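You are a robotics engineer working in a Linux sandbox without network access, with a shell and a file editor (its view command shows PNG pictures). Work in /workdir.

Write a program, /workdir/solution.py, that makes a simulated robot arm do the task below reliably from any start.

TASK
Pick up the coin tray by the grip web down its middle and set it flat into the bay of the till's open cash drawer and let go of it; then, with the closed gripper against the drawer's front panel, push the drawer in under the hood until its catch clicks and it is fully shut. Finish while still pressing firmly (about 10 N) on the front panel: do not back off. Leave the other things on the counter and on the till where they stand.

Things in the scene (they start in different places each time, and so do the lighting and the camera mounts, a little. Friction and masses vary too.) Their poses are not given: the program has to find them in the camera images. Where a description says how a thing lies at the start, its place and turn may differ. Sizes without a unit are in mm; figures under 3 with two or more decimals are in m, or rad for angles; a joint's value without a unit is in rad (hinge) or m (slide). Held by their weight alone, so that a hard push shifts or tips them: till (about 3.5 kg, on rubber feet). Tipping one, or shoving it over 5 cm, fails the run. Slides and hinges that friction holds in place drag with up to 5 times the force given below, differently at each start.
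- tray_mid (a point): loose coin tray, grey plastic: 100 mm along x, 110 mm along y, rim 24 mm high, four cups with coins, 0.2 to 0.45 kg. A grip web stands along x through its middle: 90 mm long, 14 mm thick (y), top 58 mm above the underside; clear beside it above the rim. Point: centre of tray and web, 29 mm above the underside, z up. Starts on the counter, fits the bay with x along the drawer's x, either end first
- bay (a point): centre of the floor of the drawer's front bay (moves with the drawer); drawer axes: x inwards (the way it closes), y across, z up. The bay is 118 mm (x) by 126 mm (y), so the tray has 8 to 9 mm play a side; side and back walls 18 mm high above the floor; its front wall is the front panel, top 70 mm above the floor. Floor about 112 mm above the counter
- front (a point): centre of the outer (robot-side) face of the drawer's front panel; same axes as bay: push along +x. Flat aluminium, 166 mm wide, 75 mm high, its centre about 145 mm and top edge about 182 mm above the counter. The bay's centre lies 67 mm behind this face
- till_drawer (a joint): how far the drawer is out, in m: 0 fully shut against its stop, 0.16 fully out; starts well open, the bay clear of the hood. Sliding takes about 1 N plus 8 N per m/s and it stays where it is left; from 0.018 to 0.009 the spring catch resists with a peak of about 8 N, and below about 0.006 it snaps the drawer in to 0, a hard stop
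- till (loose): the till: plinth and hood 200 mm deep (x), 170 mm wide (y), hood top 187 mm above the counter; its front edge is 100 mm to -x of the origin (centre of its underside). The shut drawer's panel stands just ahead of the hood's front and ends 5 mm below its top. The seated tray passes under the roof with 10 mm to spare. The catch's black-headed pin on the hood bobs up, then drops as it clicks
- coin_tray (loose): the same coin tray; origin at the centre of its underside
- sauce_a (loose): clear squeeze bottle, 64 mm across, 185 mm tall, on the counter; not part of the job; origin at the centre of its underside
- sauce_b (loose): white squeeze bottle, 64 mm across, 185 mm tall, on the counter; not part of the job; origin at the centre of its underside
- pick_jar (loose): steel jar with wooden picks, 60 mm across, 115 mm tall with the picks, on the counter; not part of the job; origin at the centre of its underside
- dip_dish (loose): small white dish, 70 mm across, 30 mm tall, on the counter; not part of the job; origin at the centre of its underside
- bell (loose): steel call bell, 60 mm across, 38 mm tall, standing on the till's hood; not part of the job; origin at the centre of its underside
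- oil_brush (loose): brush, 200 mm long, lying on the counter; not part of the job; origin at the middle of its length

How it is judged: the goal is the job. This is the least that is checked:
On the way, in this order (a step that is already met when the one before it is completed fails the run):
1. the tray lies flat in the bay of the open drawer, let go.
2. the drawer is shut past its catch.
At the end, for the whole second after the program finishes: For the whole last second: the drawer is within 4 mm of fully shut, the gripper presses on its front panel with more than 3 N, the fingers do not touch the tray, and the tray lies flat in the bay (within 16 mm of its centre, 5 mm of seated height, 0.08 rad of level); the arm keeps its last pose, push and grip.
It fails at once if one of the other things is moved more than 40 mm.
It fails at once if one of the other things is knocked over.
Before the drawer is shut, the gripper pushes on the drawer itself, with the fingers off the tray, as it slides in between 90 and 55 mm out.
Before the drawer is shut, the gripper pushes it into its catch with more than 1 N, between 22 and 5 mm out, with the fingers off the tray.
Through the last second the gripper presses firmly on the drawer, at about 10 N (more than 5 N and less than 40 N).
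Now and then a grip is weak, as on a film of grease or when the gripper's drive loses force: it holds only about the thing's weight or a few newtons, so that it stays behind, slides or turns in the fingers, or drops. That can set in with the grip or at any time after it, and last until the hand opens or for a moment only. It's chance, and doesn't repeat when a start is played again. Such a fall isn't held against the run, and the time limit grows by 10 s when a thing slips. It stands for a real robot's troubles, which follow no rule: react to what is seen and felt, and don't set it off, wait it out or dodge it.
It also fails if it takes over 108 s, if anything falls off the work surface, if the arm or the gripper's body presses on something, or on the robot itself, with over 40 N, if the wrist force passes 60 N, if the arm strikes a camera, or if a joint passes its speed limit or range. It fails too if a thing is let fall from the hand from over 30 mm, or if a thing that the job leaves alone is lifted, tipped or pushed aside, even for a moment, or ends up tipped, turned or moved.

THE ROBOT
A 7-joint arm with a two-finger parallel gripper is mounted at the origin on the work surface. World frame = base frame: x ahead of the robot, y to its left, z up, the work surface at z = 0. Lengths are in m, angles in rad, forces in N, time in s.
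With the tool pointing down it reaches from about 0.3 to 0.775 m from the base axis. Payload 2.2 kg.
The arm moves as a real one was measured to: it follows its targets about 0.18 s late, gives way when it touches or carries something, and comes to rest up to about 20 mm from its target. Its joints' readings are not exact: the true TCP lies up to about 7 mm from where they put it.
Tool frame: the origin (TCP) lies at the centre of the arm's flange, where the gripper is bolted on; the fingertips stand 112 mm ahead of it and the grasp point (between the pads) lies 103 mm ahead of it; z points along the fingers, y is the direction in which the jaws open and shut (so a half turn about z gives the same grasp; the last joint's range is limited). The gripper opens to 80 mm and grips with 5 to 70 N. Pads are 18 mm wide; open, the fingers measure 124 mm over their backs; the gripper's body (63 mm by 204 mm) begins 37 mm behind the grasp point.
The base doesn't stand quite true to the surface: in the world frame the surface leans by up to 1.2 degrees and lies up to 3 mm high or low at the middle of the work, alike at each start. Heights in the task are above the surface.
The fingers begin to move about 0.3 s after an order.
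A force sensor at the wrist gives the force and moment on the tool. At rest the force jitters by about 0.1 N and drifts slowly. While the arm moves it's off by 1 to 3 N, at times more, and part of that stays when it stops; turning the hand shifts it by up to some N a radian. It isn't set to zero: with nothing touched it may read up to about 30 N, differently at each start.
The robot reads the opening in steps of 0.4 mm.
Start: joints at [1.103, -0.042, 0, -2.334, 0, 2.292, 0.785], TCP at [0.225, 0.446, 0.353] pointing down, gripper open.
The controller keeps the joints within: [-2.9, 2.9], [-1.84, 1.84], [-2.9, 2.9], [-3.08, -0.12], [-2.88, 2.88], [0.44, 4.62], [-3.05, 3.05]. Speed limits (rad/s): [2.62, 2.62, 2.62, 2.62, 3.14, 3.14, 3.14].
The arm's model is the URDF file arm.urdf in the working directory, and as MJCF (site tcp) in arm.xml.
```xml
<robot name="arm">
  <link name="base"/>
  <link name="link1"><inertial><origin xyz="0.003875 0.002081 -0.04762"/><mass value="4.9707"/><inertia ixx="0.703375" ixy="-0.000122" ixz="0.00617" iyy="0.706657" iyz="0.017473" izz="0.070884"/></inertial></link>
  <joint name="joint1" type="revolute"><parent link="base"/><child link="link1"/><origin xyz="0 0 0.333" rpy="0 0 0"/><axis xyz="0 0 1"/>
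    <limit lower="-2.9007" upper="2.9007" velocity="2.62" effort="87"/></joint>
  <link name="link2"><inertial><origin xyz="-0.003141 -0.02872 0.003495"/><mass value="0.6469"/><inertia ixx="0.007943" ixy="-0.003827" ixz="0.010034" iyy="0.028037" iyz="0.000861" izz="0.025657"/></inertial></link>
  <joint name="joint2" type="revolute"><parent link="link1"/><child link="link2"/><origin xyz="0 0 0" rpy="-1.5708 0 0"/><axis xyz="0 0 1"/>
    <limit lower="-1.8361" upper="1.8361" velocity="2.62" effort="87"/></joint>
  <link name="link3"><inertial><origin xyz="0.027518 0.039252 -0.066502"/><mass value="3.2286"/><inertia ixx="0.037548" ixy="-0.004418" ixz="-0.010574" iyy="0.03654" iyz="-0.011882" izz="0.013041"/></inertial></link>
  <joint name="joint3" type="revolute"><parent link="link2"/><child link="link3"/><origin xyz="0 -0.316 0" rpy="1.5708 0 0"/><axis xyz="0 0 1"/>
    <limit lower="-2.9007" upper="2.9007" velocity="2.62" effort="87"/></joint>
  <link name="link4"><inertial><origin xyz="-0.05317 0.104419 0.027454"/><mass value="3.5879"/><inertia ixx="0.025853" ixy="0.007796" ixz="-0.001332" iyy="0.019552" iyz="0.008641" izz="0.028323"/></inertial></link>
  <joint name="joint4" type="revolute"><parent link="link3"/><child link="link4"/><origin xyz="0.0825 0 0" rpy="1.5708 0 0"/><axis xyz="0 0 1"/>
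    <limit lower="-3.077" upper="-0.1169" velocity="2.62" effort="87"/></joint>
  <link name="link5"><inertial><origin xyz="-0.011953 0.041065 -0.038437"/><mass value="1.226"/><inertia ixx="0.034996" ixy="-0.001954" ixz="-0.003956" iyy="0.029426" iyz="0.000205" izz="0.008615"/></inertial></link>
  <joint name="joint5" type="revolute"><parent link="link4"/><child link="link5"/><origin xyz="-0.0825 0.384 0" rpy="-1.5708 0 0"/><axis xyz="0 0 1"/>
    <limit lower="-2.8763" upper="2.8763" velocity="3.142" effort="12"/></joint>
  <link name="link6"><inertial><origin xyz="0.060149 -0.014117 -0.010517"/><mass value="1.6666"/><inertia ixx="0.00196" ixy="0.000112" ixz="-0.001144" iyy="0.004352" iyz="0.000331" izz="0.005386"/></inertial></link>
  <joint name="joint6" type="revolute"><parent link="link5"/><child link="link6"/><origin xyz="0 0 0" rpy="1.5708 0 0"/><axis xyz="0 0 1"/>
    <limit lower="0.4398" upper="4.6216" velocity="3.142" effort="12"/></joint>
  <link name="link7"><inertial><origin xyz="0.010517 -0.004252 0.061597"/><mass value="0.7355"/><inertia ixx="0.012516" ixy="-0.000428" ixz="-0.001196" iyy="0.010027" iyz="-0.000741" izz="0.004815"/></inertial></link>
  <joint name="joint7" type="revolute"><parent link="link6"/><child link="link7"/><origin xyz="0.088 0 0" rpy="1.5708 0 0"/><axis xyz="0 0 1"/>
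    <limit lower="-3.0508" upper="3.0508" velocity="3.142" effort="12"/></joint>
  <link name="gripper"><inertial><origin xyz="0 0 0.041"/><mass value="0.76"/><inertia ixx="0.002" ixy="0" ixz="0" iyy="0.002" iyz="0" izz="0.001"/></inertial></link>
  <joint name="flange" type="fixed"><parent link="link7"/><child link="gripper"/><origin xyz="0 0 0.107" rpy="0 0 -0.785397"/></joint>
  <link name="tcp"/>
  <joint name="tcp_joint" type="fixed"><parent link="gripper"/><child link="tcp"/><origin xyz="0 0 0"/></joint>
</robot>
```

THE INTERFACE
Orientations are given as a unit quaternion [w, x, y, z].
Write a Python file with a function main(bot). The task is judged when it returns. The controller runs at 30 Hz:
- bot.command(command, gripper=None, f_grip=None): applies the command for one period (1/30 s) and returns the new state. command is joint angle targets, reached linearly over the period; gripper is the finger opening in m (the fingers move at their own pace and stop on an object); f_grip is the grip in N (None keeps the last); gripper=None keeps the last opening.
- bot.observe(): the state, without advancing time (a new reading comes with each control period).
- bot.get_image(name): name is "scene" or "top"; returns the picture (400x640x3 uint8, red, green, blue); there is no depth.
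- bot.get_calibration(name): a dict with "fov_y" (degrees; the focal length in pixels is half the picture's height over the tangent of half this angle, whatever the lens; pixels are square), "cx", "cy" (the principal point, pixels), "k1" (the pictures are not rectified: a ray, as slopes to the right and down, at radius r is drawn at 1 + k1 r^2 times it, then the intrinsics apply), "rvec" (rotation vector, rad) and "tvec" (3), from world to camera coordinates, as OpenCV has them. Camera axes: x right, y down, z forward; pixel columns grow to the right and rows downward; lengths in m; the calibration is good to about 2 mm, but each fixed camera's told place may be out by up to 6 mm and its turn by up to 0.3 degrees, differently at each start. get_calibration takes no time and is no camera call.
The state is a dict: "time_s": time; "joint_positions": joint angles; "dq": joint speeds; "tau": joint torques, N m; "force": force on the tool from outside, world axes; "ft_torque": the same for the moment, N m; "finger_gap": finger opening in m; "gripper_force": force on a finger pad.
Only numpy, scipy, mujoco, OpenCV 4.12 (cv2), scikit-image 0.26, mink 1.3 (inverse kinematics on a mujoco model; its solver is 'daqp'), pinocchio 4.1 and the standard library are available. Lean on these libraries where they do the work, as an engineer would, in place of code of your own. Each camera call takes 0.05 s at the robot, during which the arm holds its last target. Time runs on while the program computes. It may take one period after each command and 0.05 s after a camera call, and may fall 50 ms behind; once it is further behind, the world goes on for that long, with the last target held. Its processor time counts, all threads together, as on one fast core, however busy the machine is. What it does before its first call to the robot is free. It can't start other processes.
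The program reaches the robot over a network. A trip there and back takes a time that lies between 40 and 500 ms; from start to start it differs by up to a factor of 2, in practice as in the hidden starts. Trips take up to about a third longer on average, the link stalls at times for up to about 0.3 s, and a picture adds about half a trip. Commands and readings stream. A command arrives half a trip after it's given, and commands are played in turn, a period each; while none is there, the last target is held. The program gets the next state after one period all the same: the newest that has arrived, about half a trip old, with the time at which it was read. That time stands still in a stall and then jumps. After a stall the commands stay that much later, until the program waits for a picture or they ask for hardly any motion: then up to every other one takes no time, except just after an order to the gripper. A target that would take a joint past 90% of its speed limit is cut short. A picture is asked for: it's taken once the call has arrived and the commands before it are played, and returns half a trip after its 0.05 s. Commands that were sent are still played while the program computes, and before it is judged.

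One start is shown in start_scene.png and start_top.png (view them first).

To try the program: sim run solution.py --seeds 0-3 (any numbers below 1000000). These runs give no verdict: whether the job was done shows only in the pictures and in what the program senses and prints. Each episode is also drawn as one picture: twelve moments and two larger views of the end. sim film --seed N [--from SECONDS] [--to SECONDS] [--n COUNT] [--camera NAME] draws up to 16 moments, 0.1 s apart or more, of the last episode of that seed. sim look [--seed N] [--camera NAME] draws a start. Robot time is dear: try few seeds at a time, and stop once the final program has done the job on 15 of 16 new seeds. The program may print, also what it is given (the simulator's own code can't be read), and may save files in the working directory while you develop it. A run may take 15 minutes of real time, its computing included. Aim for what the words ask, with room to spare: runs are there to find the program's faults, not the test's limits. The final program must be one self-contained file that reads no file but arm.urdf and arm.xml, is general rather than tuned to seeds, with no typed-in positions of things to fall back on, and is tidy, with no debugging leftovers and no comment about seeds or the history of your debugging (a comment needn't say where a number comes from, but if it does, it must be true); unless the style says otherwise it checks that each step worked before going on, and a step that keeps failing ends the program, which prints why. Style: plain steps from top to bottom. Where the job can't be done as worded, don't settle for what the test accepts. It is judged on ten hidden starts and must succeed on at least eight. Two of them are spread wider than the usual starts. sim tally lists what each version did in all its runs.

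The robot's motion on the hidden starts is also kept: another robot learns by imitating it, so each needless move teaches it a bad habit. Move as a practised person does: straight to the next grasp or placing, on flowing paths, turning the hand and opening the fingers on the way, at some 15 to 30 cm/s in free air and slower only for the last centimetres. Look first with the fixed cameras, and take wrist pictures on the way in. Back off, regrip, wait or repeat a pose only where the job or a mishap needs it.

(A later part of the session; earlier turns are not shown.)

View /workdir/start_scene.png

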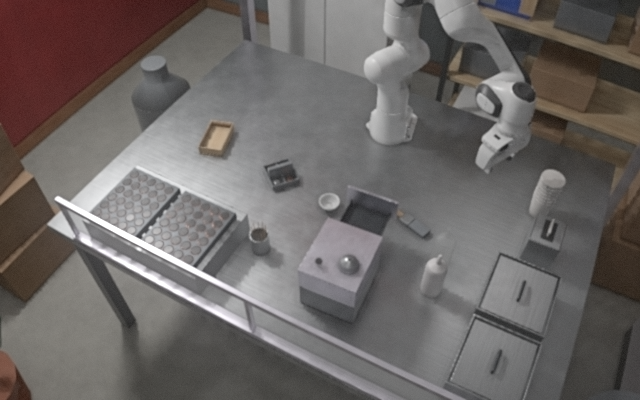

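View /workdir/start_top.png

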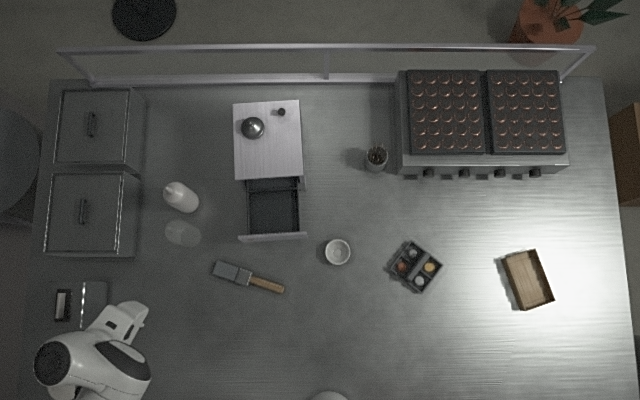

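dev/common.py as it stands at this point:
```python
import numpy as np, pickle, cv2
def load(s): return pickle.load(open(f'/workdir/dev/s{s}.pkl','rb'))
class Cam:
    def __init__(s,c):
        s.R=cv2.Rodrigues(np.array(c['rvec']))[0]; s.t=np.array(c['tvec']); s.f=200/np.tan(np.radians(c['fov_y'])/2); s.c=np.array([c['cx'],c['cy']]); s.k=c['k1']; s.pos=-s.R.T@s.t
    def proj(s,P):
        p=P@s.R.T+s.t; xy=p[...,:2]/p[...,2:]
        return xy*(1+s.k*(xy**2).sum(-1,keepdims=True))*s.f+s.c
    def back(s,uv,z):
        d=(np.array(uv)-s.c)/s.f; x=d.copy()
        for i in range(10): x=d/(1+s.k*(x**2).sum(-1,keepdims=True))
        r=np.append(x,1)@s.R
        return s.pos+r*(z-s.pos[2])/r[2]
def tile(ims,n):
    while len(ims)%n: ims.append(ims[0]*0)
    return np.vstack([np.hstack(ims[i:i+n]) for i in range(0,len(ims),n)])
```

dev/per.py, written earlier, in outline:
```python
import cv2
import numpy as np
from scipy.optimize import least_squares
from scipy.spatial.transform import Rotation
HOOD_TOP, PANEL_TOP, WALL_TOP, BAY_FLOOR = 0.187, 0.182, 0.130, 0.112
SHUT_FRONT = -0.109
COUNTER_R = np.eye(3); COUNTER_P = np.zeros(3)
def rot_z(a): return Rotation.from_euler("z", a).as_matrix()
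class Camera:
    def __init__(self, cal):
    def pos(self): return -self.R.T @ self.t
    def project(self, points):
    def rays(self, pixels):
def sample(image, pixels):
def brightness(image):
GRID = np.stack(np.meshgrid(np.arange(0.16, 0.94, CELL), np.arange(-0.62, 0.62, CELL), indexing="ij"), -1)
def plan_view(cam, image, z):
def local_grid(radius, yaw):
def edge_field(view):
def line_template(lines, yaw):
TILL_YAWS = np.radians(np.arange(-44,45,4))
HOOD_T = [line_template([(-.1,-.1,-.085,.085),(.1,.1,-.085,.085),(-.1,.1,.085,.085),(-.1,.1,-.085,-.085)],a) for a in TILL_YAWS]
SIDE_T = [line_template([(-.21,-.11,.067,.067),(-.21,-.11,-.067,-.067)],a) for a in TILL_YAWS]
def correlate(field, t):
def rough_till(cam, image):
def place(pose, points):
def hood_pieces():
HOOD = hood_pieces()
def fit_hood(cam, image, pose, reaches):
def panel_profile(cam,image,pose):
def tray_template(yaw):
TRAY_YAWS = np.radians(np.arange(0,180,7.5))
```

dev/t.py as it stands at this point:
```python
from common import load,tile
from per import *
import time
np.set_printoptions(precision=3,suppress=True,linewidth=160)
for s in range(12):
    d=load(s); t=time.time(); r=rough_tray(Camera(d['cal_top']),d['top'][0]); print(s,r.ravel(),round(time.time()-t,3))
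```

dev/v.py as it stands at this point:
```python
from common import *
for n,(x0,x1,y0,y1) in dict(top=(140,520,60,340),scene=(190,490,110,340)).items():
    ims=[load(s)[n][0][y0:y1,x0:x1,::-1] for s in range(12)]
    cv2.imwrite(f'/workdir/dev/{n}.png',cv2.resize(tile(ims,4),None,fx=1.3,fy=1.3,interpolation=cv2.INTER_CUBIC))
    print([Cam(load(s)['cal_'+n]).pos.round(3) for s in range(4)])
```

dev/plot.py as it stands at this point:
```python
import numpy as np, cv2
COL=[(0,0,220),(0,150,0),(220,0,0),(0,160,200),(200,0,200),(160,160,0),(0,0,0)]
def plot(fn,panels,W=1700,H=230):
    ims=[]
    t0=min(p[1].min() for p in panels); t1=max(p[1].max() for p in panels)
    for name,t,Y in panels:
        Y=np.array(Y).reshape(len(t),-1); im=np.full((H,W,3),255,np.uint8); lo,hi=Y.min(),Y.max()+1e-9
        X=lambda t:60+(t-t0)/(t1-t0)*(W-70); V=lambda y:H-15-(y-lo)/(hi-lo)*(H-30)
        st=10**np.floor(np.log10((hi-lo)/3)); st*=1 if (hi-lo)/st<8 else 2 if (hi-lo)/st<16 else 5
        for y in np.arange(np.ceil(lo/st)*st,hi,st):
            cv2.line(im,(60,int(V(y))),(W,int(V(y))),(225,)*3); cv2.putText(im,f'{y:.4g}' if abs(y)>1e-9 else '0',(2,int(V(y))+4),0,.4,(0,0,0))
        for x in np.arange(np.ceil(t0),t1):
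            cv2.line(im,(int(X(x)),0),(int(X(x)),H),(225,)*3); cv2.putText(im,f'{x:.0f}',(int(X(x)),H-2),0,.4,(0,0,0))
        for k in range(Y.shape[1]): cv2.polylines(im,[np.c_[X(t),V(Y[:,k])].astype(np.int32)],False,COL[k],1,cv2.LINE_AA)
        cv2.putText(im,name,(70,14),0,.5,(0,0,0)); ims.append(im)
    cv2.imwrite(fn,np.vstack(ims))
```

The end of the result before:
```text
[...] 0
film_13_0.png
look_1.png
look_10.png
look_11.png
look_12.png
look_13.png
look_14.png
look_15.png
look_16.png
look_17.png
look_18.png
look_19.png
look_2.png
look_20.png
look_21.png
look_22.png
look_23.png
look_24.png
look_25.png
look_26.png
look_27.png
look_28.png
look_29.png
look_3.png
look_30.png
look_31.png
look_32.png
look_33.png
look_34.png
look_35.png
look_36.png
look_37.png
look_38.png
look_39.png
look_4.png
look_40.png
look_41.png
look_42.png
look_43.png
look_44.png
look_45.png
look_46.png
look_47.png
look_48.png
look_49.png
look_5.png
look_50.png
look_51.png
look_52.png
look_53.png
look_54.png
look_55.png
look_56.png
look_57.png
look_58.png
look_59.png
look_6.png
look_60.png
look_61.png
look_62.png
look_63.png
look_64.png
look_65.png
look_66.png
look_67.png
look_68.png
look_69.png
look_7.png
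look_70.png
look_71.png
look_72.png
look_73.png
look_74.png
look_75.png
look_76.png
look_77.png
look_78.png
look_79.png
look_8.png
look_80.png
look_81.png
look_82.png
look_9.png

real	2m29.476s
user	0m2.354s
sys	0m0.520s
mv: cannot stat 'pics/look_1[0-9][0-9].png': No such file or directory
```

```bash
cd /workdir/dev; for i in $(seq 3 82); do mv ../pics/look_$i.png looks/$((i+97)).png; done
cat > t.py <<'E'
from common import load,tile
from per import *
np.set_printoptions(precision=3,suppress=True,linewidth=160)
cal=dict(load(0)['cal_top']); 
for k in ('rvec','tvec'): cal[k]=np.mean([load(s)['cal_top'][k] for s in range(12)],0)
c=Camera(cal); ims=[];A=[]
for s in range(100,180):
    im=cv2.imread(f'looks/{s}.png')[...,::-1].copy()
    a=rough_till(c,im); r=rough_tray(c,im)
    A.append([s,*a[0,:3],a[0,3],a[0,3]/a[1,3],*r[0,:3],r[0,3]+min(r[0,4],.3),r[1,3]+min(r[1,4],.3)])
    c0=np.round(c.project(place(r[0],[0,0,.08]))).astype(int)
    v=cv2.getRectSubPix(im,(190,170),tuple(c0+.5))[...,::-1].copy()
    P=c.project(place(r[0],[(-.0315,-.102,.09),(.0315,-.102,.09),(.0315,.102,.09),(-.0315,.102,.09)]))-c0+[94,84]
    cv2.polylines(v,[np.round(P).astype(np.int32)],True,(0,0,255)); cv2.putText(v,str(s),(2,12),0,.4,(0,255,255))
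    cv2.polylines(v,[np.round(c.project(place(a[0],HOOD[:,0]))-c0+[94,84]).astype(np.int32)],True,(0,255,0))
    ims.append(v)
A=np.array(A); print(A.min(0),A.max(0),sep='\n'); print(A[np.argsort(A[:,5])[:8]])
cv2.imwrite('t1.png',tile(ims,10))
E
python t.py
```

View /workdir/dev/t1.png

```text
[100.      0.628  -0.056  -0.209 225.398   1.026   0.296  -0.396   0.      0.424   0.324]
[179.      0.764   0.304   0.209 375.183   2.027   0.572  -0.076   3.011   1.032   0.479]
[[105.      0.66    0.128   0.07  227.65    1.026   0.492  -0.328   0.262   0.798   0.376]
 [115.      0.712   0.084   0.14  225.398   1.057   0.516  -0.364   0.262   0.729   0.391]
 [146.      0.7     0.12   -0.07  231.345   1.085   0.56   -0.1     3.011   1.032   0.407]
 [123.      0.66    0.096  -0.14  258.789   1.237   0.512  -0.356   0.654   0.653   0.345]
 [166.      0.72    0.132  -0.07  259.452   1.274   0.572  -0.276   2.749   0.951   0.407]
 [114.      0.712   0.116   0.07  237.968   1.275   0.32   -0.252   2.487   0.883   0.411]
 [127.      0.664   0.076   0.209 257.195   1.315   0.516  -0.192   1.047   0.79    0.366]
 [117.      0.636   0.12   -0.07  228.783   1.324   0.528  -0.312   2.356   0.91    0.411]]
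```

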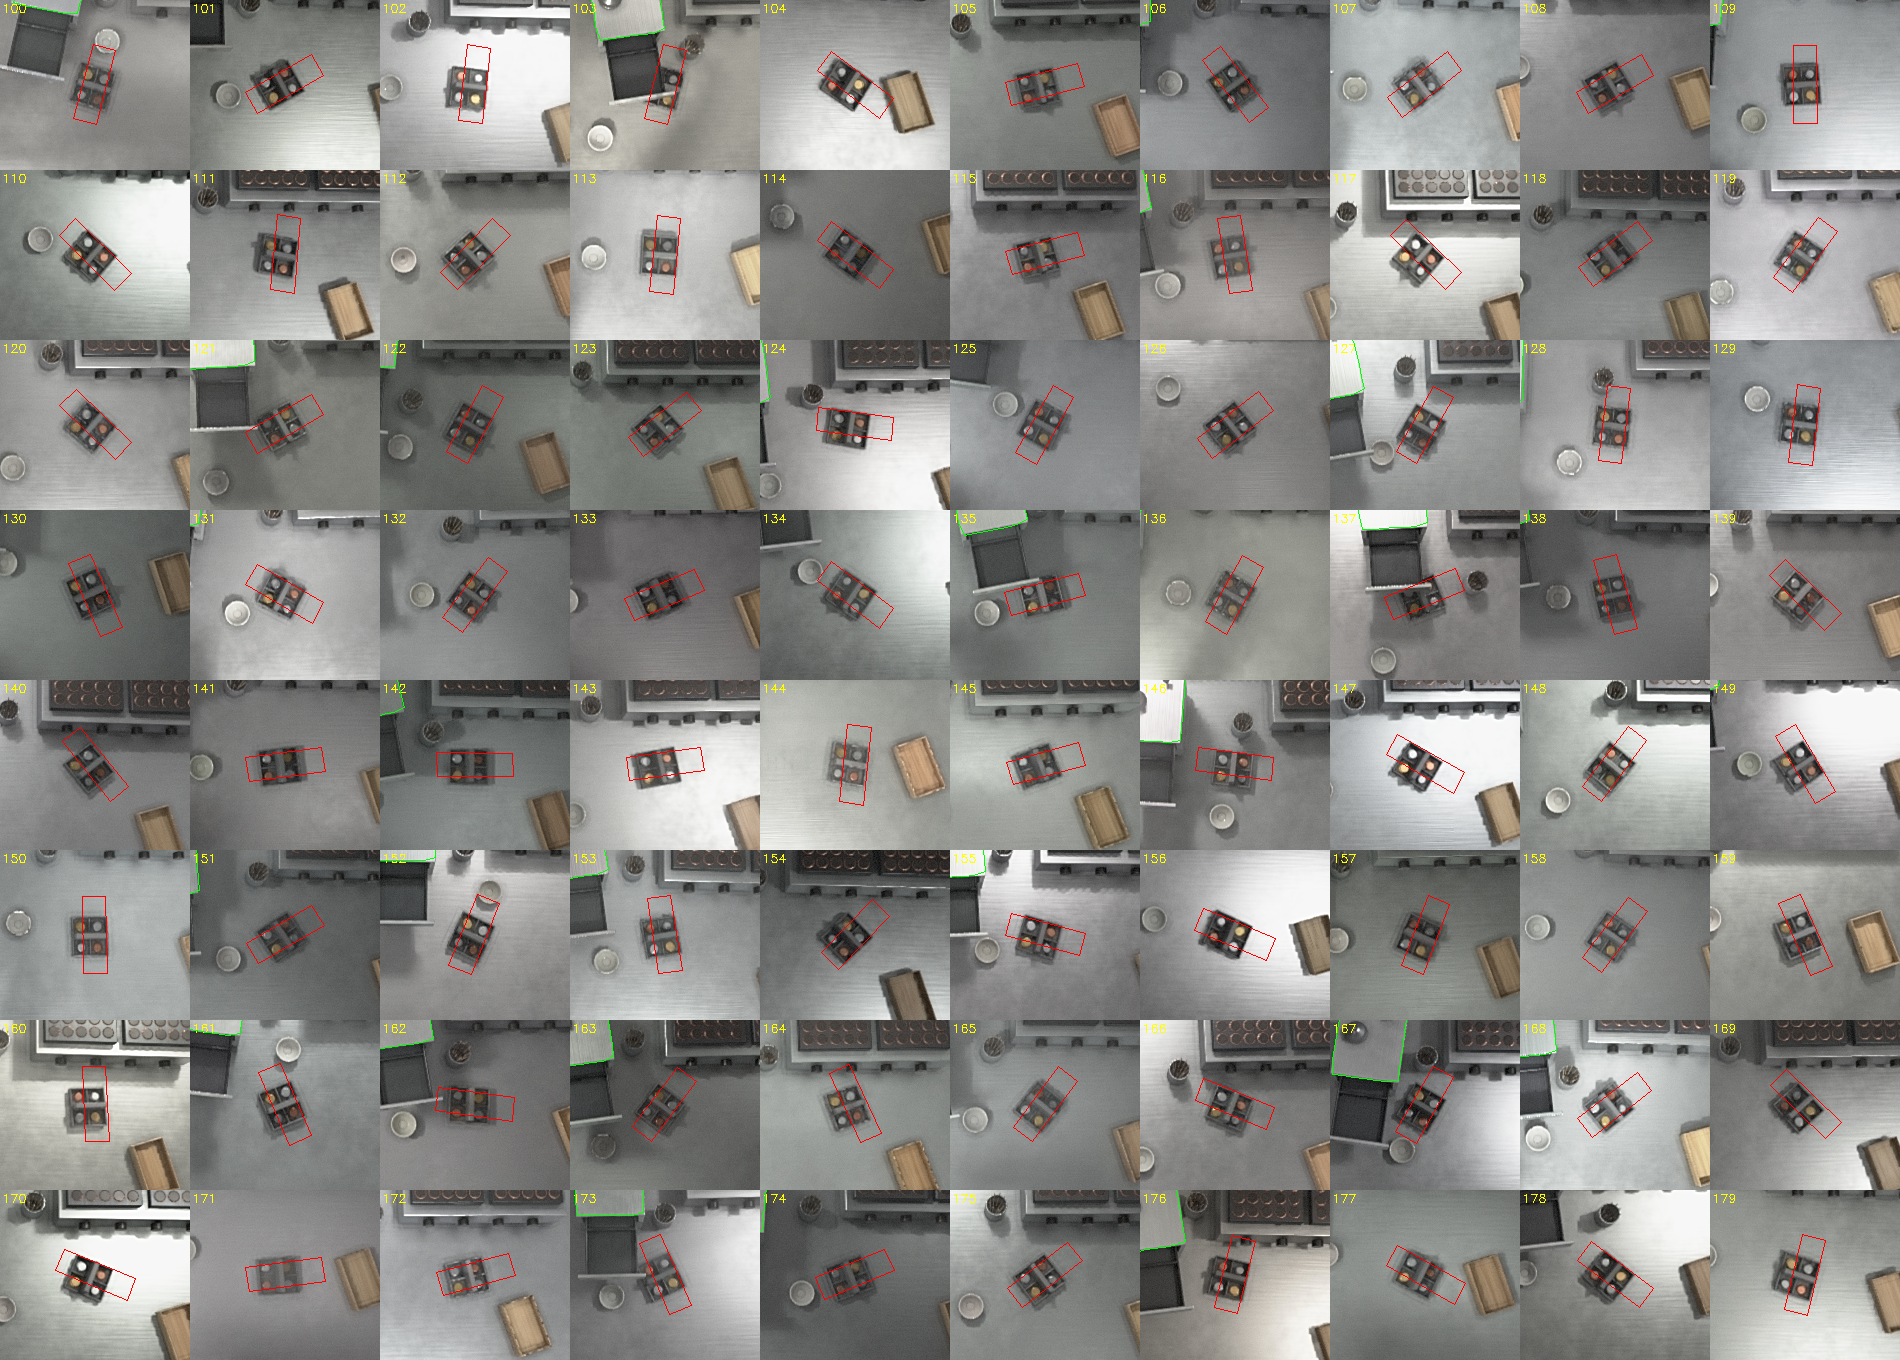

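```bash
cd /workdir/dev; cat > v.py <<'E'
from common import *
ims=[]
for s in (103,137,121,135,173,162,167,128,124,160,105,115):
    im=cv2.imread(f'looks/{s}.png'); ims.append(cv2.resize(im[70:330,260:520],None,fx=1.85,fy=1.85,interpolation=cv2.INTER_CUBIC))
cv2.imwrite('t1.png',tile(ims,4))
d=load(1); cv2.imwrite('t2.png',np.hstack([cv2.resize(d['scene'][0][140:320,80:300,::-1],None,fx=4,fy=4,interpolation=cv2.INTER_CUBIC),cv2.resize(d['top'][0][40:220,340:560,::-1],None,fx=4,fy=4,interpolation=cv2.INTER_CUBIC)]))
E
python v.py
```

View /workdir/dev/t1.png

View /workdir/dev/t2.png

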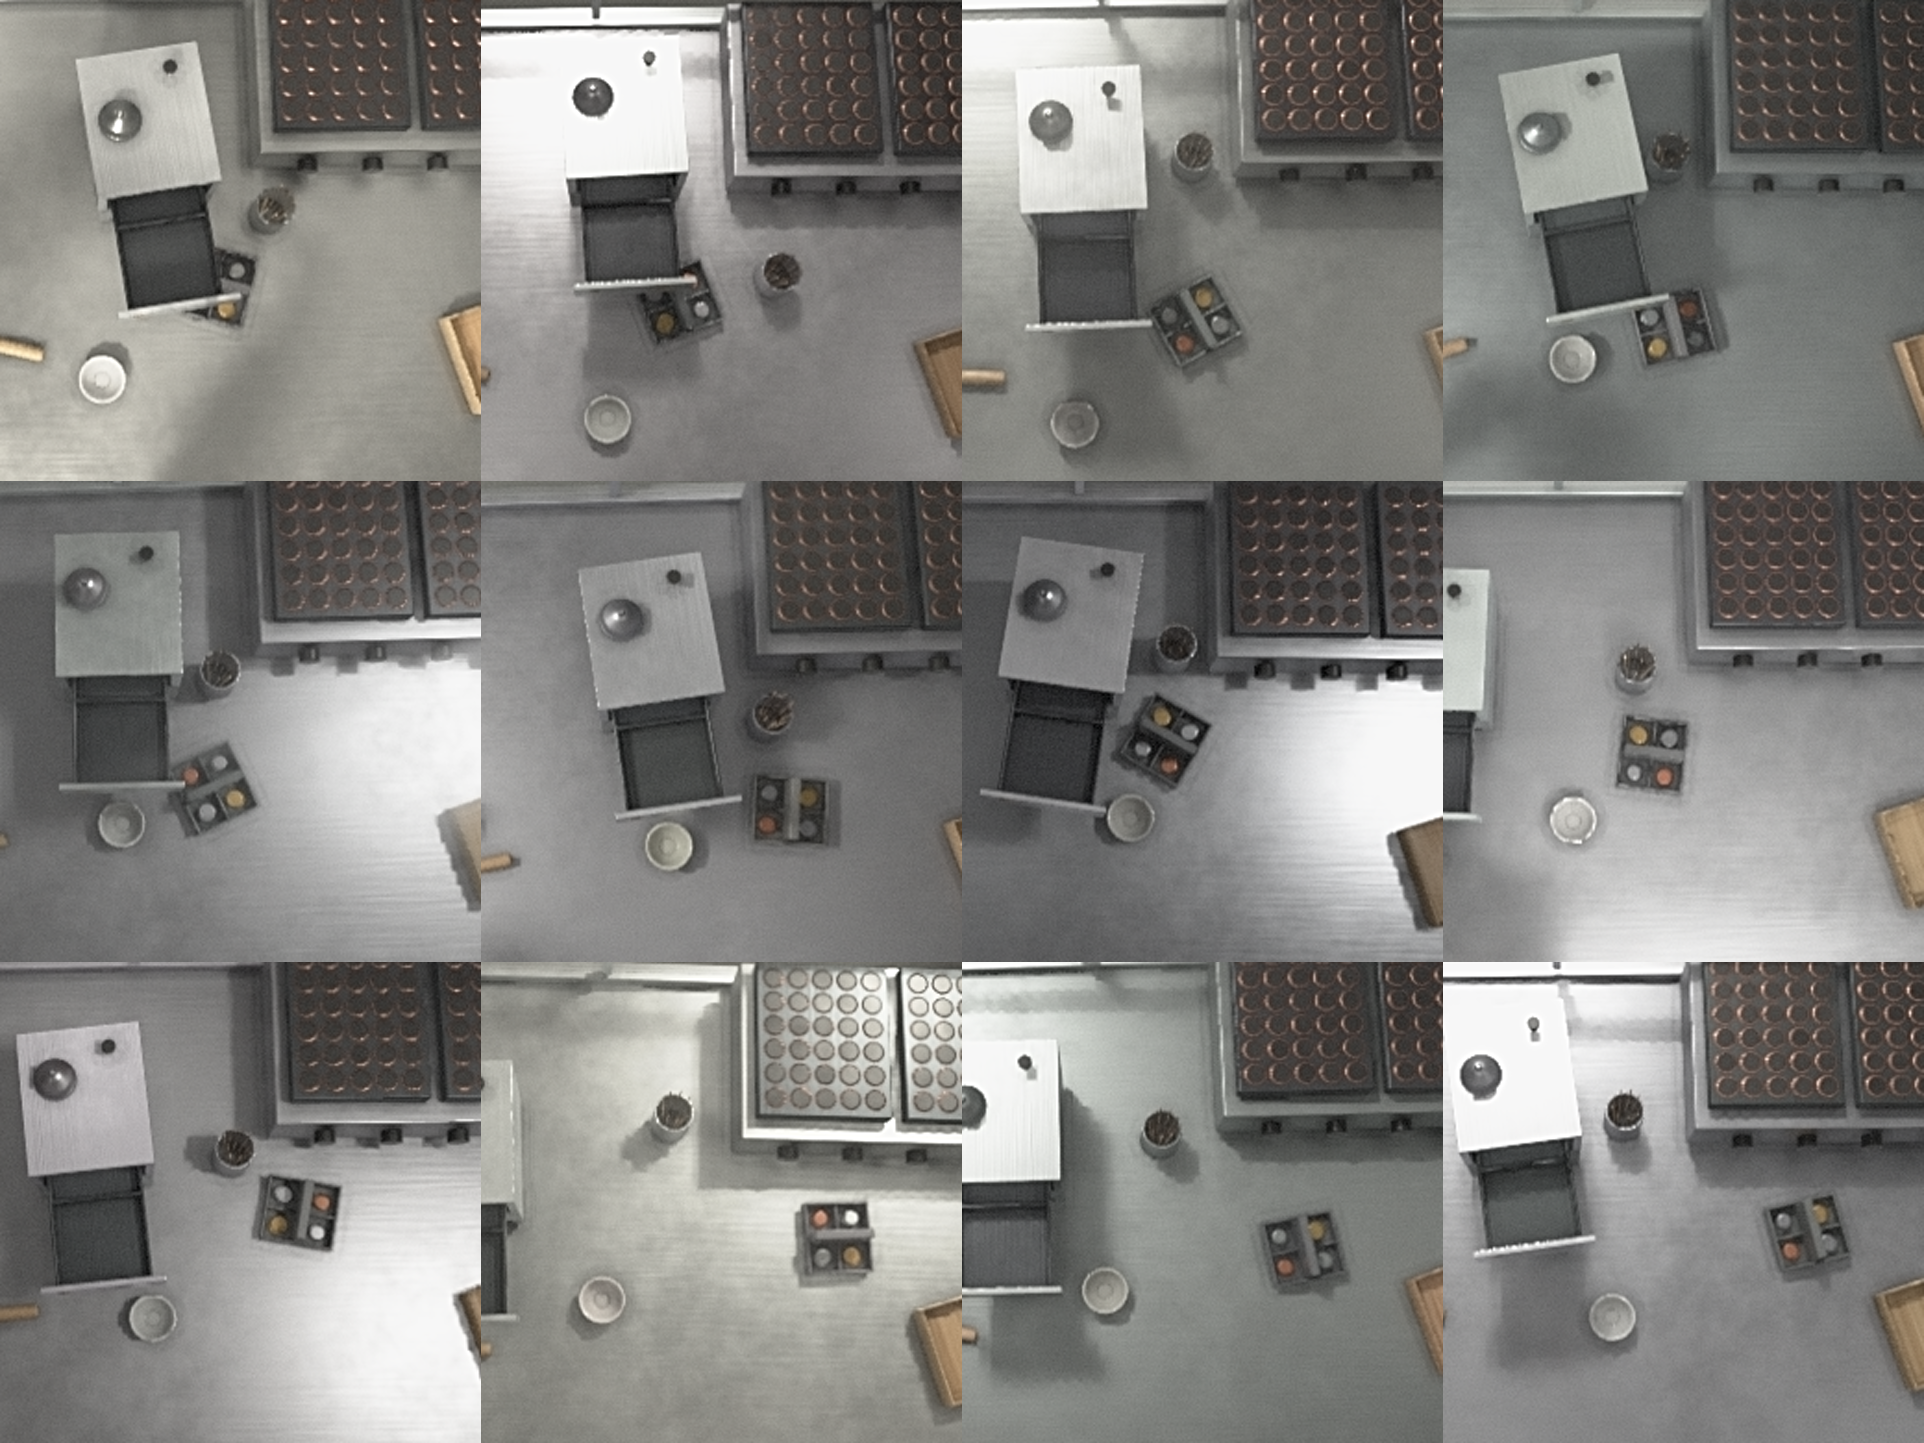

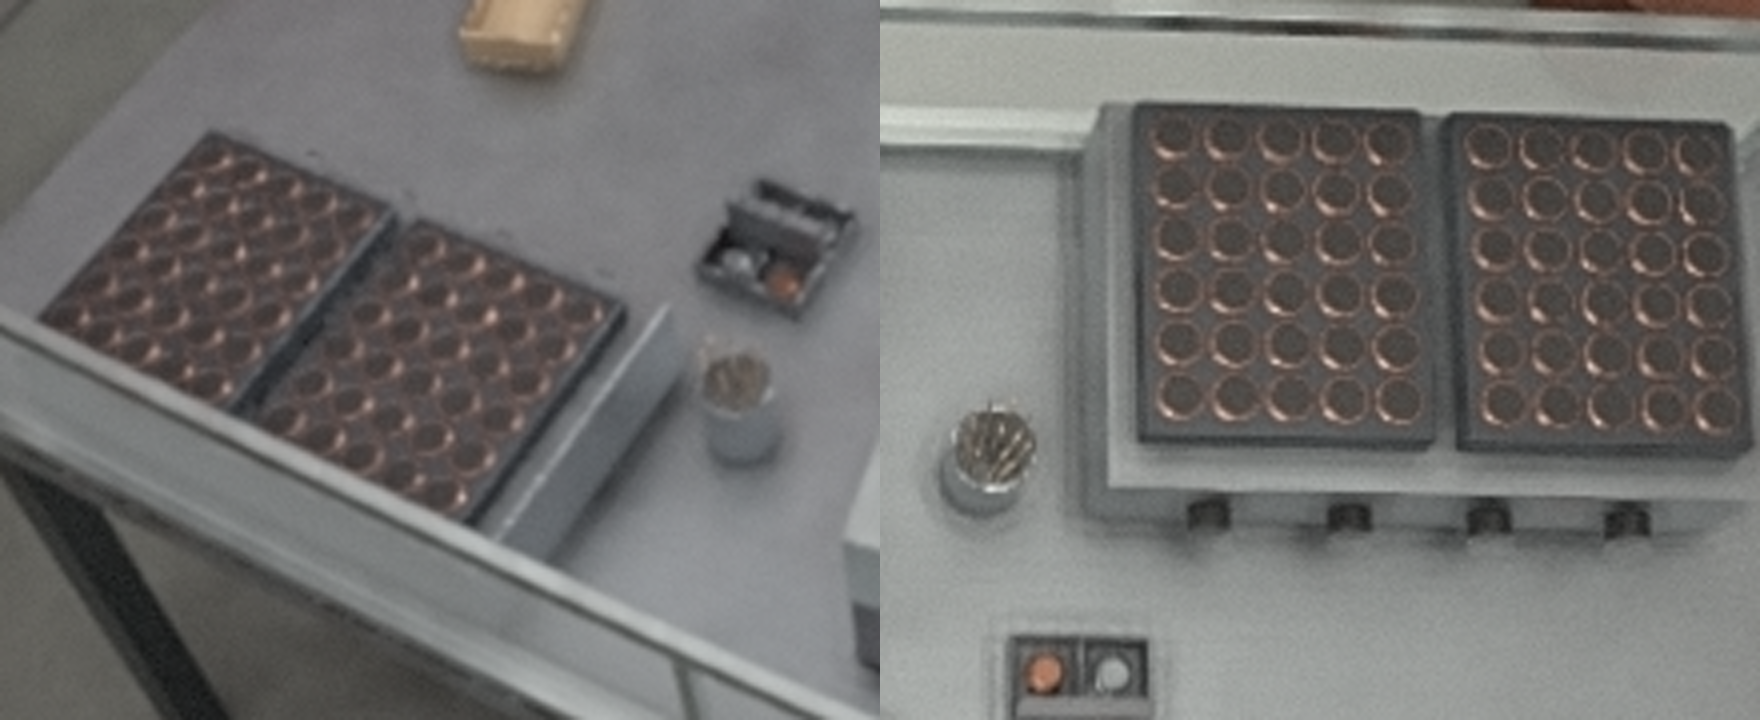

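```bash
cd /workdir/dev; python -c "
import mujoco; print(mujoco.__version__); print(mujoco.mj_multiRay.__doc__)"
cat > arm1.py <<'E'
import mujoco, mink, pickle
from collections import deque
DT=1/30
GRASP=0.103
def hand_rotation(yaw, lean):
    return Rotation.from_euler("ZY", [yaw, lean]).as_matrix() @ np.diag([1.0, -1.0, -1.0])
class Arm:
    K_JOINT = np.array([40, 30, 50, 25, 35, 25, 10.0]); K_TOOL=np.array([400]*3+[15.0]*3)
    D_JOINT = np.array([4, 6, 5, 5, 3, 2, 1.0]); D_TOOL=np.array([37]*3+[2.0]*3)
    FRICTION = np.array([0.72, 1.05, 0.85, 1.0, 0.5, 0.56, 0.5])
    SAG = np.array([-0.15, -1.65, 0, 1.05, 0, 0.04, 0])
    def __init__(self, bot):
        self.bot=bot
        self.model=mujoco.MjModel.from_xml_path('arm.xml'); self.model.opt.gravity[:]=0
        self.data=mujoco.MjData(self.model)
        self.config=mink.Configuration(self.model)
        self.task=mink.FrameTask('tcp','site',1.0,0.5,lm_damping=1e-3)
        self.posture=mink.PostureTask(self.model,[0,0,0.1,0,0,0,0]); self.posture.set_target(np.zeros(7))
        self.state=bot.observe(); self.q=self.state['joint_positions'].copy(); self.dq=np.zeros(7)
        self.goal=self.pose(); self.window=deque([self.goal]*15,15)
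        self.w=np.hanning(17)[1:-1]; self.w/=self.w.sum()
        self.slide=np.zeros(7); self.push=np.zeros(3); self.opening=None; self.grip=50; self.log=[]
    def pose(self):
        self.data.qpos[:]=self.state['joint_positions']; mujoco.mj_kinematics(self.model,self.data)
        R=COUNTER_R.T@self.data.site_xmat[0].reshape(3,3)
        p=COUNTER_R.T@(self.data.site_xpos[0]-COUNTER_P)+R[:,2]*GRASP
        return np.array([*p,np.arctan2(R[0,1],-R[1,1]),np.arctan2(-R[2,0],-R[2,2])])
    def step(self):
        self.window.append(self.goal); ref=self.w@np.array(self.window)
        R=COUNTER_R@hand_rotation(ref[3],ref[4]); p=COUNTER_P+COUNTER_R@ref[:3]-R[:,2]*GRASP
        self.task.set_target(mink.SE3.from_rotation_and_translation(mink.SO3.from_matrix(R),p))
        self.config.update(self.q)
        for _ in range(2):
            self.config.integrate_inplace(mink.solve_ik(self.config,[self.task,self.posture],1.0,'daqp',1e-8),1.0)
        q=self.config.q.copy(); dq=(q-self.q)/DT; ddq=(dq-self.dq)/DT
        if not self.log: dq*=0; ddq*=0
        d=self.data; d.qpos[:],d.qvel[:],d.qacc[:]=self.q,(dq+self.dq)/2,ddq
        mujoco.mj_inverse(self.model,d)
        J=np.zeros((6,7)); mujoco.mj_jacSite(self.model,d,J[:3],J[3:],0)
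        Jg=np.zeros((3,7)); mujoco.mj_jac(self.model,d,Jg,None,p+R[:,2]*GRASP,self.model.body('gripper').id)
        self.slide=np.clip(self.slide+np.clip((q-self.q)/0.001,-.5,.5),-1,1)
        tau=d.qfrc_inverse+(np.diag(self.D_JOINT)+J.T*self.D_TOOL@J)@d.qvel+self.FRICTION*self.slide+self.SAG+Jg.T@self.push
        cmd=self.q+np.linalg.solve(np.diag(self.K_JOINT)+J.T*self.K_TOOL@J,tau)
        self.q,self.dq=q,dq
        self.state=self.bot.command(cmd,self.opening,self.grip)
        self.log.append(dict(self.state,cmd=cmd,qref=q,ref=ref,pose=self.pose()))
    def move(self,target,speed=0.28):
        start=self.goal; d=np.array(target)-start
        n=int(np.ceil(max(np.linalg.norm(d[:3])/speed,np.abs(d[3:]).max()/1.3)/DT))
        for i in range(1,n+1):
            self.goal=start+d*i/n; self.step()
    def wait(self,t):
        for _ in range(round(t/DT)): self.step()
E
cat > e2.py <<'E'
def main(bot):
    D={}
    for n in ('top','scene'): D['cal_'+n]=bot.get_calibration(n); D[n]=[bot.get_image(n)]
    ct=Camera(D['cal_top']); im=D['top'][0]
    till=fit_hood(ct,im,rough_till(ct,im)[0],(4,2,1.5))[0]; tray=rough_tray(ct,im)[0]
    x,pr=panel_profile(ct,im,till); sl=pr[:-8]-pr[8:]; xs=x[4:-4]; sl[xs>-.17]=0; inner=xs[sl.argmax()]
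    bay=place(till,[inner+.059,0,0]); yaw=till[2]+(tray[2]-till[2]+np.pi/2)%np.pi-np.pi/2
    a=Arm(bot); D['marks']=[]; D.update(till=till,tray=tray,inner=inner)
    def look():
        for n in ('scene','top'): D[n].append(bot.get_image(n))
        D['marks'].append(len(a.log))
    a.opening=.055
    a.move([*tray[:2],.24,yaw,0]); a.move([*tray[:2],.07,yaw,0]); a.move([*tray[:2],.043,yaw,0],.06); a.wait(.4)
    a.opening=0; a.wait(1.3); look()
    a.push=np.array([0,0,3.2])
    a.move([*tray[:2],.243,yaw,0]); a.move([*bay[:2],.243,till[2],0]); a.wait(.7); look(); a.wait(.3)
    f0=a.state['force'][2]
    for i in range(130):
        a.goal=a.goal-[0,0,.001,0,0]; a.step()
        if a.state['force'][2]-f0>4: break
    a.wait(.8); look(); a.opening=.04; a.push*=0; a.wait(.8)
    a.move([*bay[:2],.215,till[2],0]); a.opening=0
    fr=place(till,[inner-.008-.04,0,0])
    a.move([*fr[:2],.215,till[2],-.35]); a.move([*fr[:2],.16,till[2],-.4]); a.wait(.7); look(); a.wait(.2)
    f0=a.state['force'].copy(); u=rot_z(till[2])[:,0]; end=place(till,[-.109-.012,0,0])
    a.move([*(end-u*.03)[:2],.16,till[2],-.4],.08)
    for i in range(110):
        a.goal=a.goal+[*u*.0006,0,0]; a.step()
        if (f0-a.state['force'])@u>11 and (a.pose()[:3]-end)@u>-.008: break
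    a.wait(1.5); look()
    D['log']=a.log; pickle.dump(D,open('dev/log.pkl','wb'))
E
cat > a4.py <<'E'
import pickle,sys,numpy as np,cv2
from plot import plot
from common import tile
D=pickle.load(open(sys.argv[1],'rb')); L=D['log']; g=lambda k:np.array([l[k] for l in L]); n=np.arange(len(L)); T=n/30
lag=min(range(2,25),key=lambda k:np.abs(g('pose')[k:]-g('ref')[:-k])[:100,:3].mean()); print(lag)
sh=lambda A:A[np.maximum(n-lag,0)]
e=g('pose')-sh(g('ref'))
plot('t1.png',[('P',T,g('ref')[:,:3]),('err mm',T,np.clip(1000*e[:,:3],-15,15)),('ang mrad',T,np.clip(1000*e[:,3:],-50,50)),('q err mrad',T,np.clip(1000*(g('joint_positions')-sh(g('qref'))),-40,40)),('F',T,g('force')-g('force')[0]),('M',T,g('ft_torque')-g('ft_torque')[0]),('gap,grip',T,np.c_[g('finger_gap')*1000,g('gripper_force')])])
if len(sys.argv)>2:
  ims=[cv2.resize(im[y:y+200,x:x+240,::-1],None,fx=2,fy=2,interpolation=cv2.INTER_CUBIC) for k,x,y in (('scene',220,90),('top',200,120)) for im in D[k][1:5]]
  cv2.imwrite('t2.png',tile(ims,4))
E
cat per.py arm1.py e2.py > x.py; cd ..; sim run dev/x.py --seeds 4; cd dev; cp log.pkl e2_4.pkl; python a4.py e2_4.pkl 1
```

View /workdir/dev/t1.png

View /workdir/dev/t2.png

```text
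3.10.0
mj_multiRay(m: mujoco._structs.MjModel, d: mujoco._structs.MjData, pnt: typing.Annotated[numpy.typing.NDArray[numpy.float64], "[3, 1]"], vec: typing.Annotated[numpy.typing.NDArray[numpy.float64], "[m, 1]"], geomgroup: typing.Annotated[numpy.typing.NDArray[numpy.uint8], "[6, 1]"] | None, flg_static: bool, bodyexclude: typing.SupportsInt | typing.SupportsIndex, geomid: typing.Annotated[numpy.typing.NDArray[numpy.int32], "[m, 1]", "flags.writeable"], dist: typing.Annotated[numpy.typing.NDArray[numpy.float64], "[m, 1]", "flags.writeable"], normal: typing.Annotated[numpy.typing.NDArray[numpy.float64], "[m, 1]", "flags.writeable"] | None, nray: typing.SupportsInt | typing.SupportsIndex, cutoff: typing.SupportsFloat | typing.SupportsIndex) -> None

Intersect multiple rays emanating from a single point, compute normals if given. Similar semantics to mj_ray, but vec, normal and dist are arrays. Geoms further than cutoff are ignored.

seed 4: ran (26.86 s, 0.4 s of it while the program computed)
  peaks (forces smoothed over 0.04 s; joint_speed as a share of its limit): {'wrist_N': 12.72, 'joint_speed': 0.72}
seed 4 drawn, picture: /workdir/pics/film_14_4.png
1 run
9
```

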